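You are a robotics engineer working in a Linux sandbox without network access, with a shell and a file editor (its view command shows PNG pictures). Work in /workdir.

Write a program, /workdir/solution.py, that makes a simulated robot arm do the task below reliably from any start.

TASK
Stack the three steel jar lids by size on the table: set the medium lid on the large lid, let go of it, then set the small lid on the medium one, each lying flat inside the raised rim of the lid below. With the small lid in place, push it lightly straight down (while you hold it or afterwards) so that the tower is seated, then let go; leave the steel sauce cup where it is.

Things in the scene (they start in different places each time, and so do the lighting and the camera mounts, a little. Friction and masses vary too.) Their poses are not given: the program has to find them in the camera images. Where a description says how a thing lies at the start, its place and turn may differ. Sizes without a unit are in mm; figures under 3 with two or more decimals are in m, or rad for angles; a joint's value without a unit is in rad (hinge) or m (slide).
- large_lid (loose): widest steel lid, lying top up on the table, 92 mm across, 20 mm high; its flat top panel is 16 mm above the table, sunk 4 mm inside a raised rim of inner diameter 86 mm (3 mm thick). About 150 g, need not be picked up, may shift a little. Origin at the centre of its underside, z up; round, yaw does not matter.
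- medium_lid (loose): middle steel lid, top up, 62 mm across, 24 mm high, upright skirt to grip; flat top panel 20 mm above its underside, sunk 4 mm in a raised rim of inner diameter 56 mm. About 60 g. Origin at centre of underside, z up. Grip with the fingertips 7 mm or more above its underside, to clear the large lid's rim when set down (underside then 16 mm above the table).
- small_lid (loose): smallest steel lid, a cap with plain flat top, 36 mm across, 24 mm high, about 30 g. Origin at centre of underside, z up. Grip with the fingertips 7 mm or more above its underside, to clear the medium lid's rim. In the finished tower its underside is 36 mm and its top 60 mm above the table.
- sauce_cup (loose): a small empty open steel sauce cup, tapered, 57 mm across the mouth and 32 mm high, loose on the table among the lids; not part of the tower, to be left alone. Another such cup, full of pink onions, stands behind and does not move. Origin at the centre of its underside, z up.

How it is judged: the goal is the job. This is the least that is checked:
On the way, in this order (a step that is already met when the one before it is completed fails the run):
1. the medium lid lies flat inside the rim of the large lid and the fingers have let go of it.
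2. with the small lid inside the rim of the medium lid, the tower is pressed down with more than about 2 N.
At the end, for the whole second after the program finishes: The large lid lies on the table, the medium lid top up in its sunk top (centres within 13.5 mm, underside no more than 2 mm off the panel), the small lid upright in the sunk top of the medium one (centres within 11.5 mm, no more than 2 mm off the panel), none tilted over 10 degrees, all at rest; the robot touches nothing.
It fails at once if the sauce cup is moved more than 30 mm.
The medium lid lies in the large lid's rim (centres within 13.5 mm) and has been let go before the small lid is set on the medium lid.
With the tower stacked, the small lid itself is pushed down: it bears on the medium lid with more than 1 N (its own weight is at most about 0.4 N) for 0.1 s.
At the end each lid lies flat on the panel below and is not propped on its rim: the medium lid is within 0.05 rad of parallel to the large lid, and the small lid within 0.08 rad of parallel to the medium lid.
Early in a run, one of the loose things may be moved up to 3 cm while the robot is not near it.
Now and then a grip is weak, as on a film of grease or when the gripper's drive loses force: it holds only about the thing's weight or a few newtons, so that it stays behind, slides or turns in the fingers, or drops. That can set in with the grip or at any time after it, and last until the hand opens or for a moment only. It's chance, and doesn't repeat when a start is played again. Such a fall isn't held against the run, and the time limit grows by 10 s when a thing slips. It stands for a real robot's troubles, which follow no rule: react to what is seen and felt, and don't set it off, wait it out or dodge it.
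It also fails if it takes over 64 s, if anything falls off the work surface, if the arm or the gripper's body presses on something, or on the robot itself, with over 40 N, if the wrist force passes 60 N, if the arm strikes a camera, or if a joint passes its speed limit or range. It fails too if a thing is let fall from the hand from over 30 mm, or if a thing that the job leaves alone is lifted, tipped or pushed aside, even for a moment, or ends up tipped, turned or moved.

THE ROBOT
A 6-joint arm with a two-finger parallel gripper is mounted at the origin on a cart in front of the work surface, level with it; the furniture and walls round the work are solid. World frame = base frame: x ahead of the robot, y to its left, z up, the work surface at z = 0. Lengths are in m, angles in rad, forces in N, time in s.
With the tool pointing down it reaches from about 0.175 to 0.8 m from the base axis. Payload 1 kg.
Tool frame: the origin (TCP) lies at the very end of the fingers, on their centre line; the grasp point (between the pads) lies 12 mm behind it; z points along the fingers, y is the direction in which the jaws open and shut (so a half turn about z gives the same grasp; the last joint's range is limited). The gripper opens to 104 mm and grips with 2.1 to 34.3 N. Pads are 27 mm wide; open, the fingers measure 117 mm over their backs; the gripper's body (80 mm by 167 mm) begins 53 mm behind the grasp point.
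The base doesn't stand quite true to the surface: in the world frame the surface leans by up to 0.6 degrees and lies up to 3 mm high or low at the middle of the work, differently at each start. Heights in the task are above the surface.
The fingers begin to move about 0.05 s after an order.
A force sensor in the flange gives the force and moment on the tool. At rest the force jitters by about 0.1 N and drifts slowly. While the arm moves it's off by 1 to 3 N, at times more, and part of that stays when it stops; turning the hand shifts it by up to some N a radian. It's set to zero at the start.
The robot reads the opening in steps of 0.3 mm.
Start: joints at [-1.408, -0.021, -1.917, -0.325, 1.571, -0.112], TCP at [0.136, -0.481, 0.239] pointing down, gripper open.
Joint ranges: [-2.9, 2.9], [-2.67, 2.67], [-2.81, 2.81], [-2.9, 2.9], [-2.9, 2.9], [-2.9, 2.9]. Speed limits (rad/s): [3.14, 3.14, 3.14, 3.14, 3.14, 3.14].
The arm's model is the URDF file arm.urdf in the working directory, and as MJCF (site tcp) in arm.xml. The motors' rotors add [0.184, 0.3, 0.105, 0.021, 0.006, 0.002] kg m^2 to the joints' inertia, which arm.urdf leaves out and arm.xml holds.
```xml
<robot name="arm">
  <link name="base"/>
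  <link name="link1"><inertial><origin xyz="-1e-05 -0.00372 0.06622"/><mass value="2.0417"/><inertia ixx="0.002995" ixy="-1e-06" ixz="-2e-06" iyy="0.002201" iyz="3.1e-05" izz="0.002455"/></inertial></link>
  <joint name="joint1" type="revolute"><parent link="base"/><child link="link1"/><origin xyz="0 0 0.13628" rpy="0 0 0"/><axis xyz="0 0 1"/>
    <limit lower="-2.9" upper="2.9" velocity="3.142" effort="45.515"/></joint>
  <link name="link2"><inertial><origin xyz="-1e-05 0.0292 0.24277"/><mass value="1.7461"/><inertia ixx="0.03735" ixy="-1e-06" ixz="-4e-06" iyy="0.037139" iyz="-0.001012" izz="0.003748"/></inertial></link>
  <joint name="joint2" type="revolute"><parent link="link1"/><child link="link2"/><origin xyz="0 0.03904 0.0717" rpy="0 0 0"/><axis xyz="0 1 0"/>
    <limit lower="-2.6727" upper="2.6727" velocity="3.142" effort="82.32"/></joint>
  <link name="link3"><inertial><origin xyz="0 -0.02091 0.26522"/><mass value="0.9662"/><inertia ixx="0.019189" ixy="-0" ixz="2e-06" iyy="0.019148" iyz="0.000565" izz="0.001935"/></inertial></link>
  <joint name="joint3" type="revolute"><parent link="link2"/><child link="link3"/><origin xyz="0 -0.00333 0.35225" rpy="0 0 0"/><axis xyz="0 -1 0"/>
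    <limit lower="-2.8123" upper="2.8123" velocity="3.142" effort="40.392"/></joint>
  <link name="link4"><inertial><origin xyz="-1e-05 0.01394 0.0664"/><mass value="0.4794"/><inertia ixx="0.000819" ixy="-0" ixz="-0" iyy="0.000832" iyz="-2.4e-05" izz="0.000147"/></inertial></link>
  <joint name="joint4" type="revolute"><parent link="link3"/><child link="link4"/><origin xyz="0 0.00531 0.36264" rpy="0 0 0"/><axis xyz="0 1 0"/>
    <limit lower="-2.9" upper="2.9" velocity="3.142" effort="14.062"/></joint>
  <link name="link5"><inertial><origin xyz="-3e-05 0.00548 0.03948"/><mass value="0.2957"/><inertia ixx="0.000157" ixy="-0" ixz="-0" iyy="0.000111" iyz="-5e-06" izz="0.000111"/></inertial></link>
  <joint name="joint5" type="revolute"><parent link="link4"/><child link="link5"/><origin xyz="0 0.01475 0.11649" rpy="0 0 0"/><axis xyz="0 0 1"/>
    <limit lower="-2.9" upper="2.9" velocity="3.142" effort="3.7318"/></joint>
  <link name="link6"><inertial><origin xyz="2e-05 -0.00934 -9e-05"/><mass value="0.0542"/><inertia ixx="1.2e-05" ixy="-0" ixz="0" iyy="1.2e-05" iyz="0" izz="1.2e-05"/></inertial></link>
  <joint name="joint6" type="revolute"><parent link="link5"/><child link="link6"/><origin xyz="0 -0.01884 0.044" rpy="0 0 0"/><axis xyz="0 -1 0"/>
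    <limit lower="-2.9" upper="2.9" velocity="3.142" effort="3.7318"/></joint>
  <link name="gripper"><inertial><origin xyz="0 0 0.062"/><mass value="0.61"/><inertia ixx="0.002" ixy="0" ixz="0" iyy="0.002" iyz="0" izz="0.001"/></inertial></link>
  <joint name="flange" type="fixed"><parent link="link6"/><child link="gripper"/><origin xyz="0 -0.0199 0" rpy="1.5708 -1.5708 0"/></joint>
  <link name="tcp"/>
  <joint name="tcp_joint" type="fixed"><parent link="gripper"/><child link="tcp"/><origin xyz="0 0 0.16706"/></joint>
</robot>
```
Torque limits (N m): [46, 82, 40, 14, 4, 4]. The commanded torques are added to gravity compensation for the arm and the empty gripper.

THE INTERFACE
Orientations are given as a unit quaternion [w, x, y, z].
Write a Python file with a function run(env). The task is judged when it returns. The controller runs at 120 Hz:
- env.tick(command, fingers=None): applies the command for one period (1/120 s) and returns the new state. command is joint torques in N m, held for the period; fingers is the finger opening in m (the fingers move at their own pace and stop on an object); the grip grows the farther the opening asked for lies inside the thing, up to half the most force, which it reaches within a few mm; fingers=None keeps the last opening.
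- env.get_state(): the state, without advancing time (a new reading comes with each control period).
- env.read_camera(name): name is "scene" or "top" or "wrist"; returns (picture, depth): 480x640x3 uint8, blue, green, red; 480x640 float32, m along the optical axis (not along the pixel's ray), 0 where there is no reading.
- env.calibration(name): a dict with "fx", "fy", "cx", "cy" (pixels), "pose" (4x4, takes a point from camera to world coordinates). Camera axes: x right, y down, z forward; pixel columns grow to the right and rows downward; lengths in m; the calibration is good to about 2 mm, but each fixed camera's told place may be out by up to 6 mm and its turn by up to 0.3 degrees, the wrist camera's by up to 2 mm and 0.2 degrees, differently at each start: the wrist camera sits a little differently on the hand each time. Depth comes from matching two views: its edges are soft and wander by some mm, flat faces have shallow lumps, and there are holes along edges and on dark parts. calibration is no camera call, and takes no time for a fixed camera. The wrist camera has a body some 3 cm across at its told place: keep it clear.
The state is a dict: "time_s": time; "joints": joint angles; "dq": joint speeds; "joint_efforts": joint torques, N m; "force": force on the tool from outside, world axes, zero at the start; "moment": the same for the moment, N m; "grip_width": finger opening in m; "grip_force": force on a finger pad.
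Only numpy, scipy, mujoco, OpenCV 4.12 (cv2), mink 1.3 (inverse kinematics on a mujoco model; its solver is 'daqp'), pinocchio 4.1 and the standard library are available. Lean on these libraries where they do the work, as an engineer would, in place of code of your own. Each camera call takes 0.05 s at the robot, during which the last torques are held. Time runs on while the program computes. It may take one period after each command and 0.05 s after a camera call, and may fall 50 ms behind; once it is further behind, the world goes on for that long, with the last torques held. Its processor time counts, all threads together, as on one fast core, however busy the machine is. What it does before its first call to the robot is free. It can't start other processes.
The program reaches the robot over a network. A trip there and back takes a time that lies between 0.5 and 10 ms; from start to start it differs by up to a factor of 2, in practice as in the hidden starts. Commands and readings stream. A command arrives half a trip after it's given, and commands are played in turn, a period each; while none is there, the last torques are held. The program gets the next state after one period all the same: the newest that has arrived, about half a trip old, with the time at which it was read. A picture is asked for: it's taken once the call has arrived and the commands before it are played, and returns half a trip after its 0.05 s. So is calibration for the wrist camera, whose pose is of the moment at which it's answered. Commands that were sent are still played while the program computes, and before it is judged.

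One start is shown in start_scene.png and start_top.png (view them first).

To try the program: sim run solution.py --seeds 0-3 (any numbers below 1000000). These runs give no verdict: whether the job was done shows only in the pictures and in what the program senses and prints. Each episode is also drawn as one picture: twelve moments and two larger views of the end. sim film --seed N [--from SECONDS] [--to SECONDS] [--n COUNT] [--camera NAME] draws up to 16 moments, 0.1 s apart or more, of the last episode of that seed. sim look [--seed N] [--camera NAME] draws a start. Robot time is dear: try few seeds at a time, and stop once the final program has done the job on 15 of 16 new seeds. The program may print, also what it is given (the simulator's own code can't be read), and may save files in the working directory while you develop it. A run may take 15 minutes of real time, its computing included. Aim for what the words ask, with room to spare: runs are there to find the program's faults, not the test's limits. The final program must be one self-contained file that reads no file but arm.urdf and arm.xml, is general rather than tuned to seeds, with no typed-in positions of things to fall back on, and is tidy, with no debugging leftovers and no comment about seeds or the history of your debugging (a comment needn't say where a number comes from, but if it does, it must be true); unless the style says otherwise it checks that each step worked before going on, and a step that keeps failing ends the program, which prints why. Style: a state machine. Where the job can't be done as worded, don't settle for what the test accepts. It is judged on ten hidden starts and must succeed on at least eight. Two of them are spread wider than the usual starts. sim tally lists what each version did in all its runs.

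View /workdir/start_scene.png

View /workdir/start_top.png

```bash
cd /workdir; ls -la; cat arm.xml; sim --help; sim run --help; sim look --help; sim film --help; nproc
```

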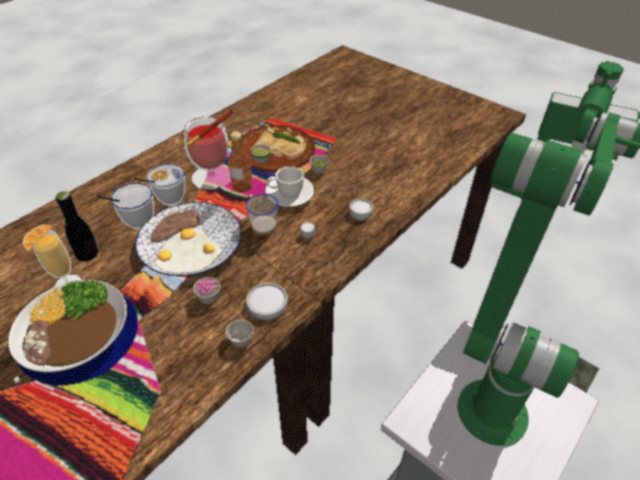

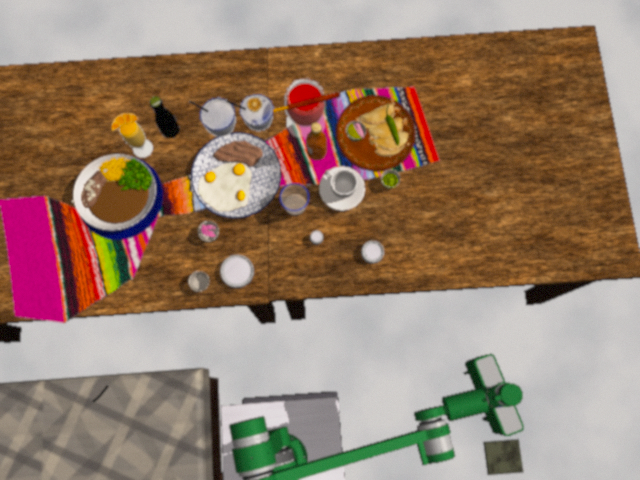

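```text
total 968
drwxr-xr-x  3 agent agent   4096 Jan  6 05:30 .
drwxr-xr-x 23 root  root    4096 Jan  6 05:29 ..
-rw-r--r--  1 agent agent   3043 Jan  1  1970 arm.urdf
-rw-r--r--  1 agent agent   2084 Jan  1  1970 arm.xml
drwxr-xr-x  2 agent agent   4096 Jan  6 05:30 pics
-rw-r--r--  1 agent agent 486845 Jan  1  1970 start_scene.png
-rw-r--r--  1 agent agent 479233 Jan  1  1970 start_top.png
<mujoco model="arm">
  <compiler angle="radian" eulerseq="XYZ"/>
  <worldbody>
    <body name="link1" pos="0 0 0.13628" euler="0 0 0">
      <joint name="joint1" axis="0 0 1" range="-2.9 2.9" armature="0.184"/>
      <inertial pos="-1e-05 -0.00372 0.06622" mass="2.0417" fullinertia="0.002995 0.002201 0.002455 -1e-06 -2e-06 3.1e-05"/>
      <body name="link2" pos="0 0.03904 0.0717" euler="0 0 0">
        <joint name="joint2" axis="0 1 0" range="-2.6727 2.6727" armature="0.3"/>
        <inertial pos="-1e-05 0.0292 0.24277" mass="1.7461" fullinertia="0.03735 0.037139 0.003748 -1e-06 -4e-06 -0.001012"/>
        <body name="link3" pos="0 -0.00333 0.35225" euler="0 0 0">
          <joint name="joint3" axis="0 -1 0" range="-2.8123 2.8123" armature="0.105"/>
          <inertial pos="0 -0.02091 0.26522" mass="0.9662" fullinertia="0.019189 0.019148 0.001935 -0 2e-06 0.000565"/>
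          <body name="link4" pos="0 0.00531 0.36264" euler="0 0 0">
            <joint name="joint4" axis="0 1 0" range="-2.9 2.9" armature="0.0207"/>
            <inertial pos="-1e-05 0.01394 0.0664" mass="0.4794" fullinertia="0.000819 0.000832 0.000147 -0 -0 -2.4e-05"/>
            <body name="link5" pos="0 0.01475 0.11649" euler="0 0 0">
              <joint name="joint5" axis="0 0 1" range="-2.9 2.9" armature="0.00583"/>
              <inertial pos="-3e-05 0.00548 0.03948" mass="0.2957" fullinertia="0.000157 0.000111 0.000111 -0 -0 -5e-06"/>
              <body name="link6" pos="0 -0.01884 0.044" euler="0 0 0">
                <joint name="joint6" axis="0 -1 0" range="-2.9 2.9" armature="0.00248"/>
                <inertial pos="2e-05 -0.00934 -9e-05" mass="0.0542" fullinertia="1.2e-05 1.2e-05 1.2e-05 -0 0 0"/>
                <body name="gripper" pos="0 -0.0199 0" euler="1.5708 -1.5708 0">
                  <inertial pos="0 0 0.062" mass="0.61" diaginertia="0.002 0.002 0.001"/>
                  <site name="tcp" pos="0 0 0.16706"/>
                </body>
              </body>
            </body>
          </body>
        </body>
      </body>
    </body>
  </worldbody>
</mujoco>usage: sim [-h] {run,look,film,tally} ...

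positional arguments:
  {run,look,film,tally}

options:
  -h, --help            show this help message and exit
usage: sim run [-h] [--seeds SEEDS] [--film] program

positional arguments:
  program

options:
  -h, --help     show this help message and exit
  --seeds SEEDS
  --film
usage: sim look [-h] [--seed SEED] [--camera CAMERA]

options:
  -h, --help       show this help message and exit
  --seed SEED
  --camera CAMERA
usage: sim film [-h] [--seed SEED] [--from START] [--to STOP] [--n N]
                [--camera CAMERA]

options:
  -h, --help       show this help message and exit
  --seed SEED
  --from START
  --to STOP
  --n N
  --camera CAMERA
4
```

```bash
cd /workdir; for s in 1 2 3 4 5 6; do sim look --seed $s --camera top; done; sim look --seed 1 --camera wrist; ls pics; sim tally
```

```text
picture: /workdir/pics/look_1.png
picture: /workdir/pics/look_2.png
picture: /workdir/pics/look_3.png
picture: /workdir/pics/look_4.png
picture: /workdir/pics/look_5.png
picture: /workdir/pics/look_6.png
picture: /workdir/pics/look_7.png
look_1.png
look_2.png
look_3.png
look_4.png
look_5.png
look_6.png
look_7.png
no runs yet
```

```bash
cd /workdir; for s in 7 8 9 10 11 12; do sim look --seed $s --camera top; done; python -c "
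import cv2,numpy as np
ims=[cv2.imread(f'pics/look_{i}.png') for i in [1,2,3,4,5,6,8,9,10,11,12,13]]
print(ims[0].shape)
ims=[i[130:340,100:480] if i.shape[0]==480 else cv2.resize(i,(640,480))[130:340,100:480] for i in ims]
cv2.imwrite('m.png',cv2.resize(np.vstack([np.hstack(ims[k:k+3]) for k in range(0,12,3)]),None,fx=1.4,fy=1.4))"
```

View /workdir/m.png

View /workdir/pics/look_7.png

```text
picture: /workdir/pics/look_8.png
picture: /workdir/pics/look_9.png
picture: /workdir/pics/look_10.png
picture: /workdir/pics/look_11.png
picture: /workdir/pics/look_12.png
picture: /workdir/pics/look_13.png
(480, 640, 3)
```

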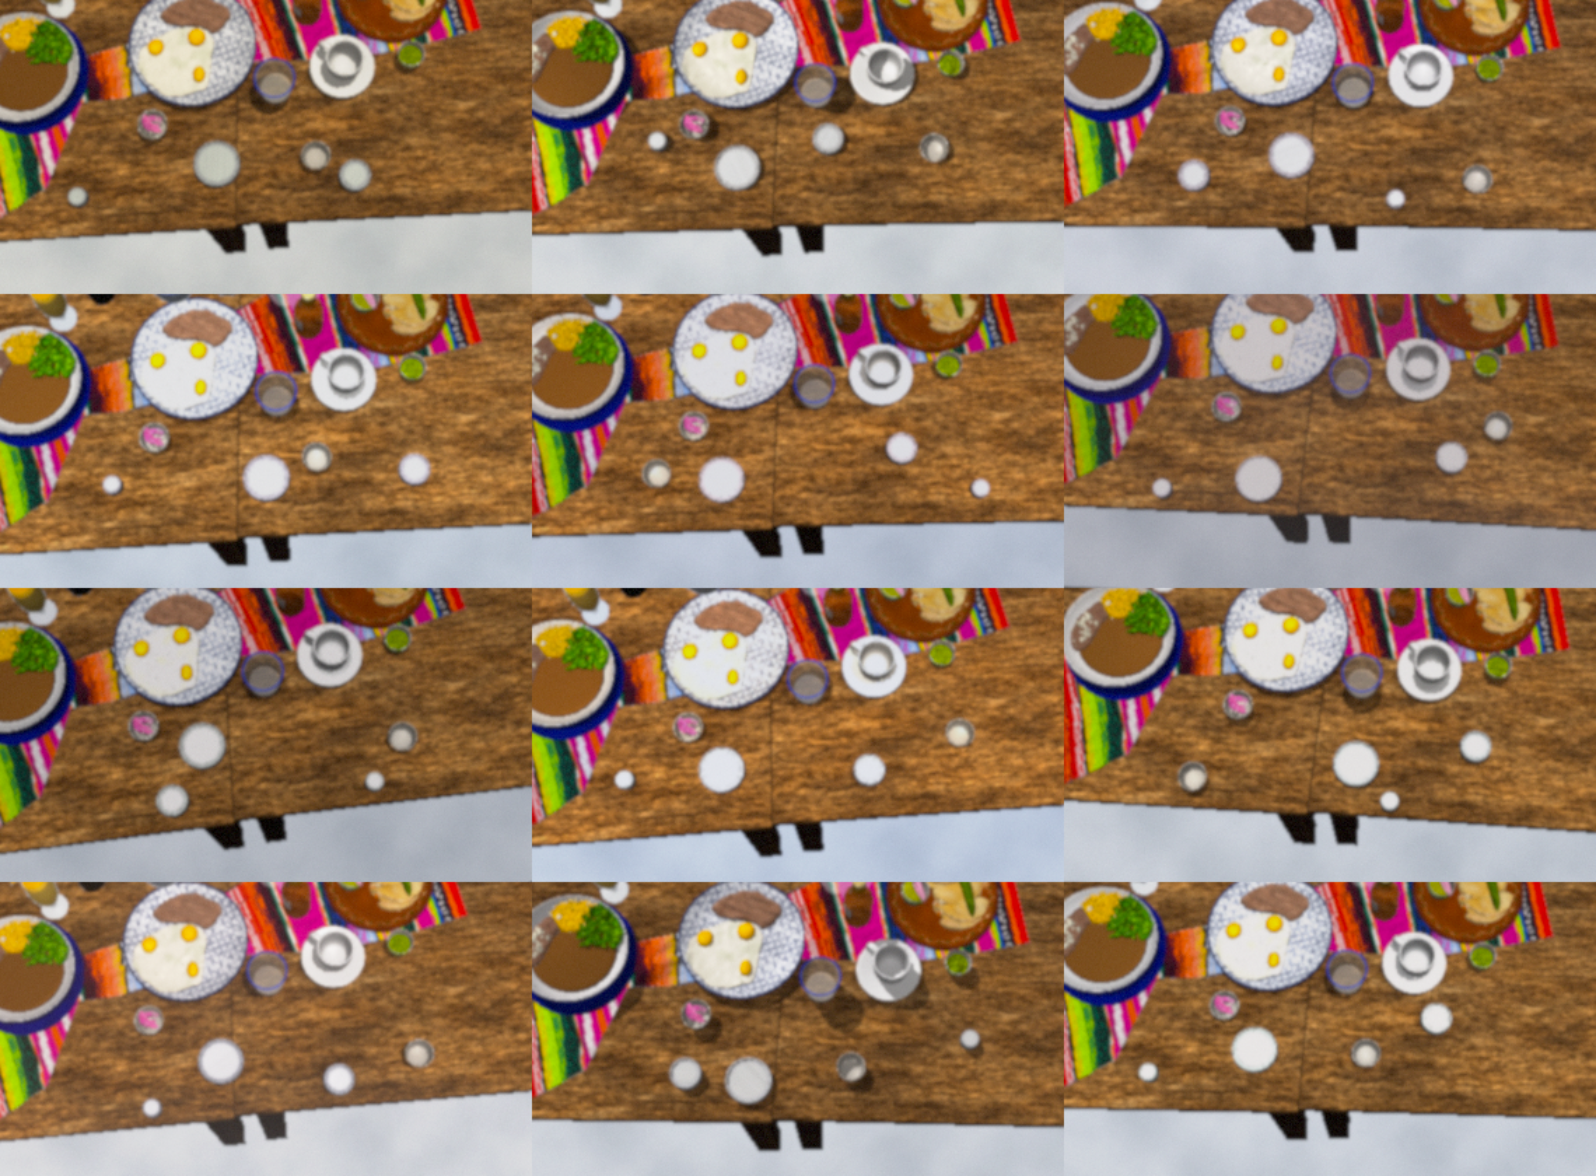

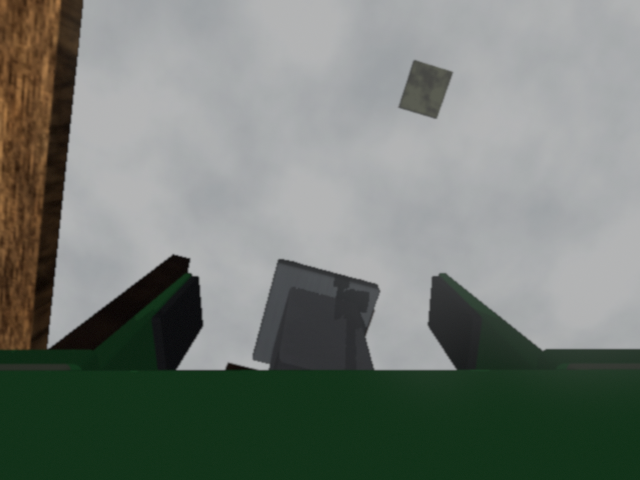

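```bash
cd /workdir; mkdir -p data; cat > probe0.py <<'E'
import numpy as np, pickle, time
def run(env):
    s=env.get_state(); print(s)
    d={'s':s}
    for n in ['top','scene','wrist']:
        d[n]=(env.read_camera(n),env.calibration(n)); print(n,d[n][1], env.get_state()['time_s'])
    for i in range(5):
        s=env.tick(np.zeros(6)); print(s['time_s'],s['joints'],s['dq'])
    pickle.dump(d,open('data/p0.pkl','wb'))
E
sim run probe0.py --seeds 2; ls data
```

```text
seed 2: ran (1.49 s)
  peaks (forces smoothed over 0.04 s; joint_speed as a share of its limit): {'wrist_N': 0.74, 'joint_speed': 0.04}
  printed:
    {'time_s': 0.0, 'joints': array([-1.40569167, -0.0191919 , -1.92026155, -0.32026156,  1.57261868,
           -0.11175256]), 'dq': array([-0.00068041, -0.00093972,  0.00137252,  0.00084896,  0.00128357,
           -0.00170825]), 'joint_efforts': array([-0.01981039, -8.40094374,  9.12639028, -1.83894896, -0.01207166,
           -0.01546629]), 'force': array([0., 0., 0.]), 'moment': array([-7.25576513e-05,  6.86662049e-04,  5.17807355e-04]), 'grip_force': 0.0, 'grip_width': 0.10381800000000001}
    top {'fx': 614.6790871531138, 'fy': 614.6790871531138, 'cx': 316.3281921068857, 'cy': 251.8546749993028, 'pose': array([[-0.02556053, -0.97614389,  0.21561483,  0.15850994],
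           [-0.99955941,  0.02821136,  0.00922515, -0.1304725 ],
           [-0.01508786, -0.21528403, -0.97643491,  1.72681473],
           [ 0.        ,  0.        ,  0.        ,  1.        ]])} 0.05
    scene {'fx': 519.680862787006, 'fy': 519.680862787006, 'cx': 318.5725371702494, 'cy': 240.4688405579628, 'pose': array([[-0.7547376 , -0.46812312,  0.45959972, -0.06338123],
           [-0.65600478,  0.54428202, -0.52289082,  0.54296016],
           [-0.00537458, -0.69614498, -0.71788111,  0.94979289],
           [ 0.        ,  0.        ,  0.        ,  1.        ]])} 0.1
    wrist {'fx': 348.1249172743438, 'fy': 348.1249172743438, 'cx': 311.9575856999797, 'cy': 238.3413258442452, 'pose': array([[-0.96176666, -0.26515693, -0.06853243,  0.15782132],
           [-0.27385862,  0.92882587,  0.24956754, -0.54276509],
           [-0.00251987,  0.25879394, -0.96592927,  0.38215463],
           [ 0.        ,  0.        ,  0.        ,  1.        ]])} 0.15
    0.1583 [-1.40572103 -0.01918791 -1.92028815 -0.32020086  1.57222193 -0.11176041] [-0.00073268  0.00267387 -0.00026073 -0.00098245 -0.0001985  -0.00111747]
    0.1667 [-1.40571351 -0.01916981 -1.92033293 -0.32007223  1.57217511 -0.11175959] [ 1.21244060e-03  1.76269319e-03  1.37342436e-04 -5.18801830e-04
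     -3.69441538e-05 -7.01819967e-04]
    0.175 [-1.4057161  -0.01915401 -1.92035579 -0.32000295  1.57214682 -0.11175746] [ 0.00062354 -0.00129477  0.00127361  0.00019428 -0.00164562 -0.00056038]
    0.1833 [-1.40570892 -0.01915305 -1.92034822 -0.32001504  1.57218654 -0.11175776] [ 8.83085220e-05  8.21951318e-04  1.56935224e-03 -8.94994145e-05
     -1.39177280e-03 -7.50194490e-04]
    0.1917 [-1.40571157 -0.01916945 -1.92032021 -0.32011183  1.57222367 -0.11176086] [ 2.36830291e-03 -4.38756565e-04 -6.96970435e-04  1.76841683e-05
      1.88981184e-03  5.77050173e-04]
seed 2 drawn, picture: /workdir/pics/film_1_2.png
1 run
p0.pkl
```

```bash
cd /workdir; cat > v0.py <<'E'
import pickle,numpy as np,cv2,mujoco
d=pickle.load(open('data/p0.pkl','rb'))
m=mujoco.MjModel.from_xml_path('arm.xml');D=mujoco.MjData(m);D.qpos[:]=d['s']['joints'];mujoco.mj_forward(m,D)
T=np.eye(4);T[:3,:3]=D.site_xmat[0].reshape(3,3);T[:3,3]=D.site_xpos[0]
np.set_printoptions(precision=4,suppress=True)
print(T,np.linalg.inv(T)@d['wrist'][1]['pose'])
out=[]
for n in ['top','scene']:
    (im,dep),c=d[n]
    v,u=np.mgrid[:480,:640]
    P=np.stack([(u-c['cx'])/c['fx']*dep,(v-c['cy'])/c['fy']*dep,dep],-1)@c['pose'][:3,:3].T+c['pose'][:3,3]
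    ok=(dep>0)&(P[...,2]>-.05)
    H=np.full((400,600),np.nan); C=np.zeros((400,600,3),np.uint8)
    i=((1.0-P[...,0])/.002).astype(int);j=((.6-P[...,1])/.002).astype(int)
    ok&=(i>=0)&(i<400)&(j>=0)&(j<600)
    H[i[ok],j[ok]]=P[...,2][ok];C[i[ok],j[ok]]=im[ok]
    h=cv2.applyColorMap(np.clip((P[...,2]+.02)/.1*255,0,255).astype(np.uint8),cv2.COLORMAP_JET);h[dep==0]=0
    out.append(np.hstack([im,h]))
    if n=='top':
        for x in np.arange(.3,.9,.05): print('%.2f'%x,' '.join('%4d'%(1000*np.nanmax(np.r_[-.099,H[int((1-x)/.002)-12:int((1-x)/.002)+13,int((.6-y)/.002)-12:int((.6-y)/.002)+13].ravel()])) for y in np.arange(.5,-.55,-.05)))
        cv2.imwrite('t.png',cv2.resize(np.vstack([im[150:330,120:440],h[150:330,120:440]]),None,fx=3,fy=3,interpolation=0))
cv2.imwrite('m.png',np.vstack(out))
E
python v0.py
```

View /workdir/m.png

View /workdir/t.png

```text
[[ 0.2733 -0.9619  0.0002  0.1367]
 [-0.9619 -0.2733  0.0102 -0.4787]
 [-0.0097 -0.0029 -0.9999  0.2352]
 [ 0.      0.      0.      1.    ]] [[ 0.0006 -0.9684 -0.2494  0.0659]
 [ 1.      0.0004  0.0005 -0.0033]
 [-0.0004 -0.2494  0.9684 -0.1476]
 [ 0.      0.      0.      1.    ]]
0.30  -99  -99  -99  -99  -99  -99  -99  -99  -99  -99  -99  -99  -99  -99  -99  -99  -99  -99  -99  -99  -99
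0.35  -99  -99  -99  -99  -99  -99  -99  -99  -99  -99  -99  -99  -99  -99  -99  -99  -99  -99  -99  -99  -99
0.40  -99  -99  -99  -99  -99  -99  -99  -99  -99  -99  -99  -99  -99  -99  -99  -99  -99  -99  -99  -99  -99
0.45   23   20   20   18   16   14   14   14   15   12   17   10   12   13   14   10   12   16    8   10    8
0.50   24   26   23   18   23   16   14   17   25   26   15   14   19    8   10    9    9   11   11    9    8
0.55   23   25   24   15   18   20   15   20   33   32   17   14   20   10    9   13   22   19   10    9   11
0.60   26   26   23   19   25   40   28   37   29   33   17   20   31   29   18   12   30   30    9    8   11
0.65   54   62   56   31   20   26   59   54   13   16   19   64   70   17   13   12   10   13   13   10   17
0.70   61   53   54   56   38   38   34   32   32   36   37   68   70   26   59   64   14    9   10    6    6
0.75   62   56   52   54   57   34   38   31   31   30   34   76   77   28   78   63   25   32   33    8    9
0.80   64   69   72   71   72   22   32   36   33   32   31   39   32   43   68   66   38   38   36   16   13
0.85   63   77   79   76   29   14   33   35   38   42   37   38   38  189  123   39   31   38   41   40   15
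0.90   51   63  170  163   19   18   29  105  102   39   36  171  178  183   51   60   54   41   50   38   14
```

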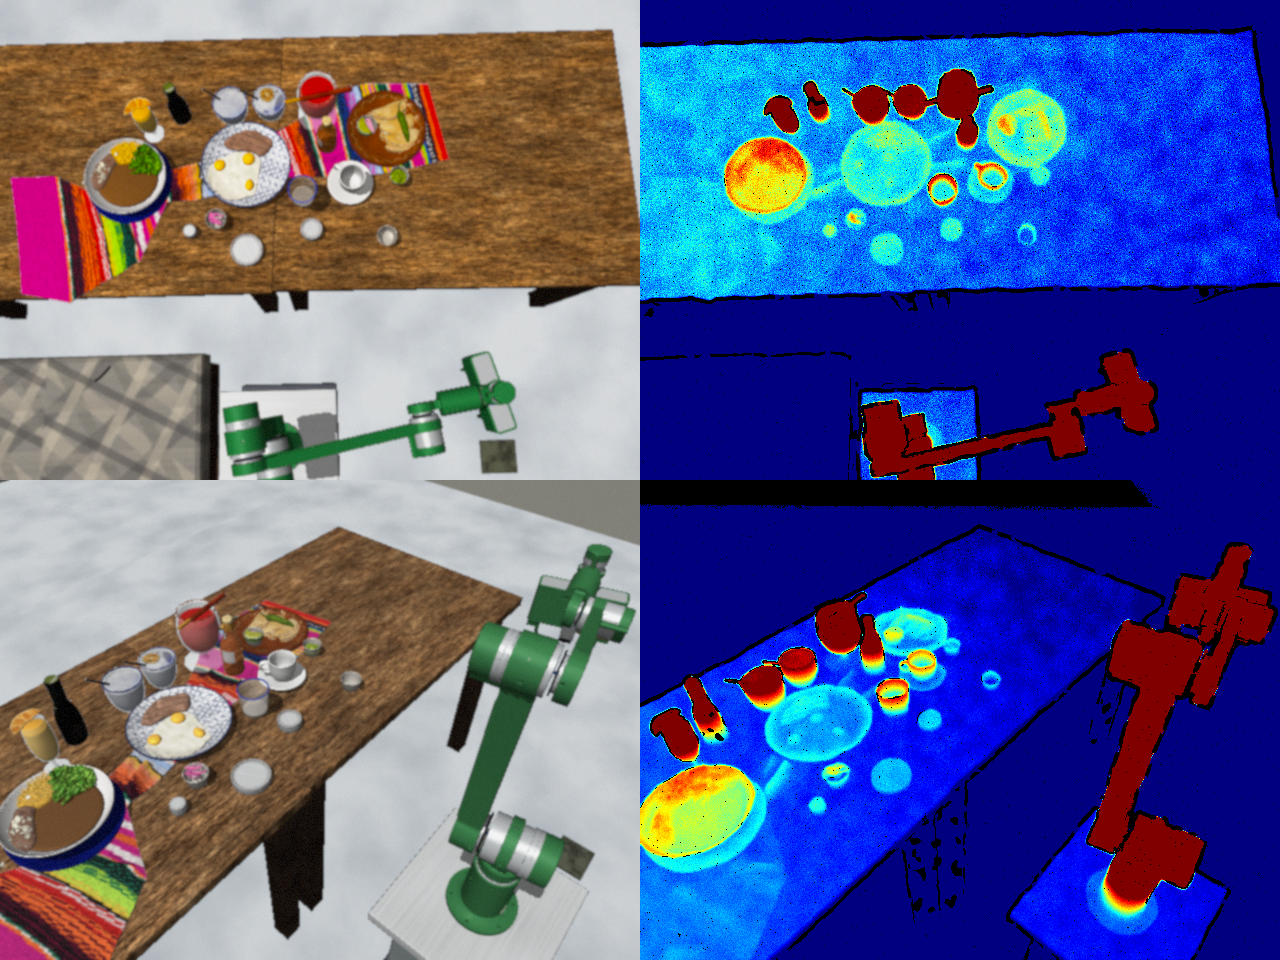

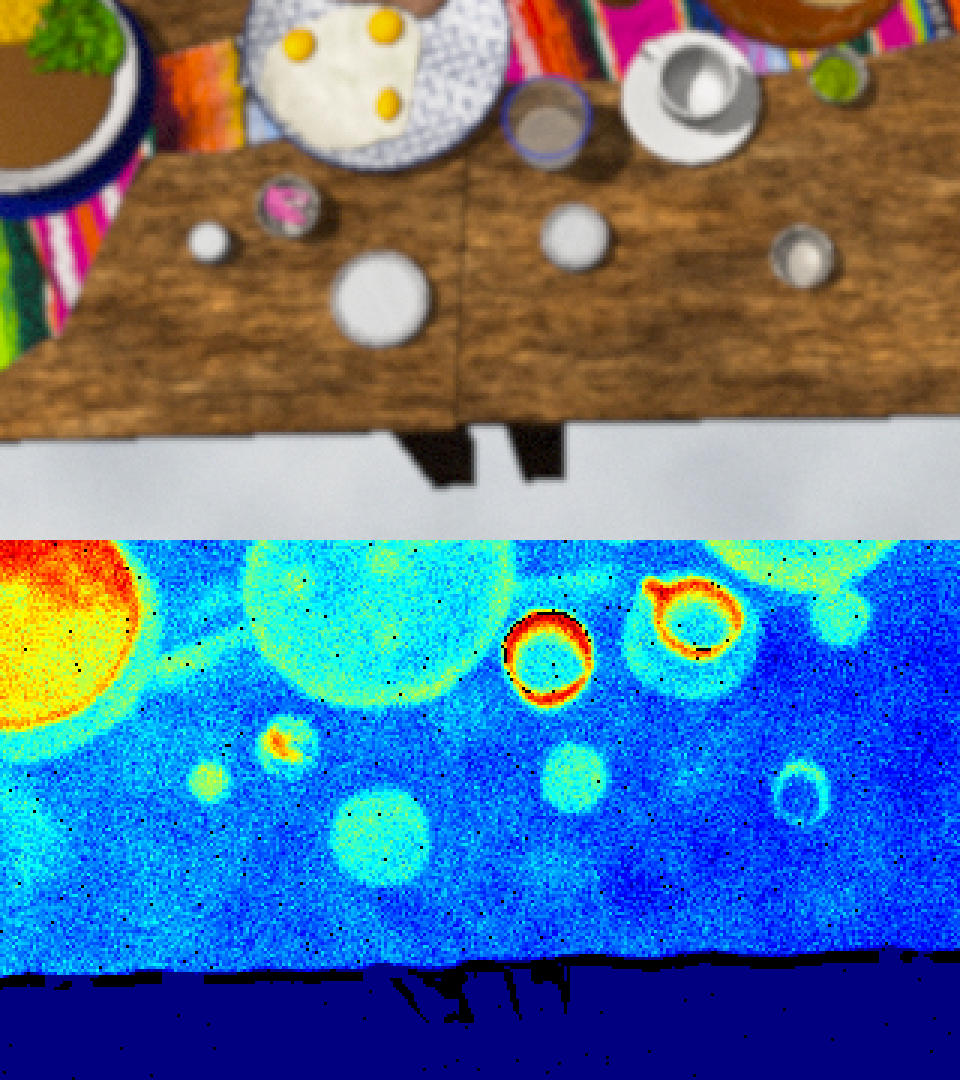

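```bash
cd /workdir; cat > probe1.py <<'E'
import numpy as np, pickle, mujoco
DT=1/120
m=mujoco.MjModel.from_xml_path('arm.xml');m.opt.gravity[:]=0;D=mujoco.MjData(m)
def fk(q):
    D.qpos[:]=q;mujoco.mj_kinematics(m,D);mujoco.mj_comPos(m,D)
    J=np.zeros((6,6));mujoco.mj_jacSite(m,D,J[:3],J[3:],0)
    return D.site_xpos[0].copy(),D.site_xmat[0].reshape(3,3).copy(),J
def ik(p,yaw,q):
    c,s=np.cos(yaw),np.sin(yaw);R=np.array([[c,s,0],[s,-c,0],[0,0,-1]]);q=q.copy()
    for i in range(50):
        x,Q,J=fk(q);e=np.r_[p-x,.5*np.cross(Q.T,R.T).sum(0)]
        q+=np.clip(np.linalg.solve(J,e),-.3,.3)
        if abs(e).max()<1e-6:break
    return q
def run(env):
    s=env.get_state();log=[];shots=[];I=np.zeros(6);qr=s['joints'].copy()
    M=np.zeros((6,6))
    def step(q,v,a):
        nonlocal s,I
        D.qpos[:]=s['joints'];D.qvel[:]=v;mujoco.mj_forward(m,D);mujoco.mj_fullM(m,M,D.qM) if hasattr(D,'qM') else mujoco.mj_fullM(m,D,M)
        e=q-s['joints'];I+=M@(e*1500*DT)
        tau=M@(a+400*e+32*(v-s['dq']))+D.qfrc_bias+I
        log.append(np.r_[s['time_s'],q,v,a,s['joints'],s['dq'],tau,s['joint_efforts'],s['force'],s['moment'],I])
        s=env.tick(tau)
    def go(p,yaw,T):
        nonlocal qr
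        g=ik(np.array(p),yaw,qr);n=int(T/DT)
        for k in range(1,n+1):
            u=k/n;step(qr+(g-qr)*(10*u**3-15*u**4+6*u**5),(g-qr)*(30*u**2-60*u**3+30*u**4)/T,(g-qr)*(60*u-180*u**2+120*u**3)/T**2)
        qr=g
        for k in range(80):step(g,np.zeros(6),np.zeros(6))
        c=env.calibration('wrist');shots.append((s,env.read_camera('wrist'),c))
        for k in range(20):step(g,np.zeros(6),np.zeros(6))
    top=[(env.read_camera(n),env.calibration(n)) for n in ['top','scene']]
    go([.45,-.2,.22],-.4,1.6)
    go([.58,-.095,.11],0,1.3)
    go([.54,.08,.11],0,1.2)
    go([.54,.08,.11],1.4,1.2)
    go([.54,.08,.11],-1.4,1.8)
    go([.59,.24,.11],0,1.5)
    go([.59,.24,.08],0,1.5)
    go([.55,-.3,.11],0,2)
    pickle.dump((np.array(log),shots,top),open('data/p1.pkl','wb'))
E
python -c "
import mujoco;print(mujoco.__version__, mujoco.mj_fullM.__doc__)"
python - <<'E'
import sys;sys.path.insert(0,'/workdir')
import os;os.chdir('/workdir')
from probe1 import *
print(ik(np.array([.45,-.2,.22]),-.4,np.array([-1.408, -0.021, -1.917, -0.325, 1.571, -0.112])))
E
```

```text
3.10.0 mj_fullM(m: mujoco._structs.MjModel, d: mujoco._structs.MjData, dst: typing.Annotated[numpy.typing.NDArray[numpy.float64], "[m, n]", "flags.writeable", "flags.c_contiguous"]) -> None

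Convert sparse inertia matrix into full (i.e. dense) matrix.

[-0.53171925 -0.02286977 -1.97315353 -0.37948791  1.57079269 -0.13172293]
```

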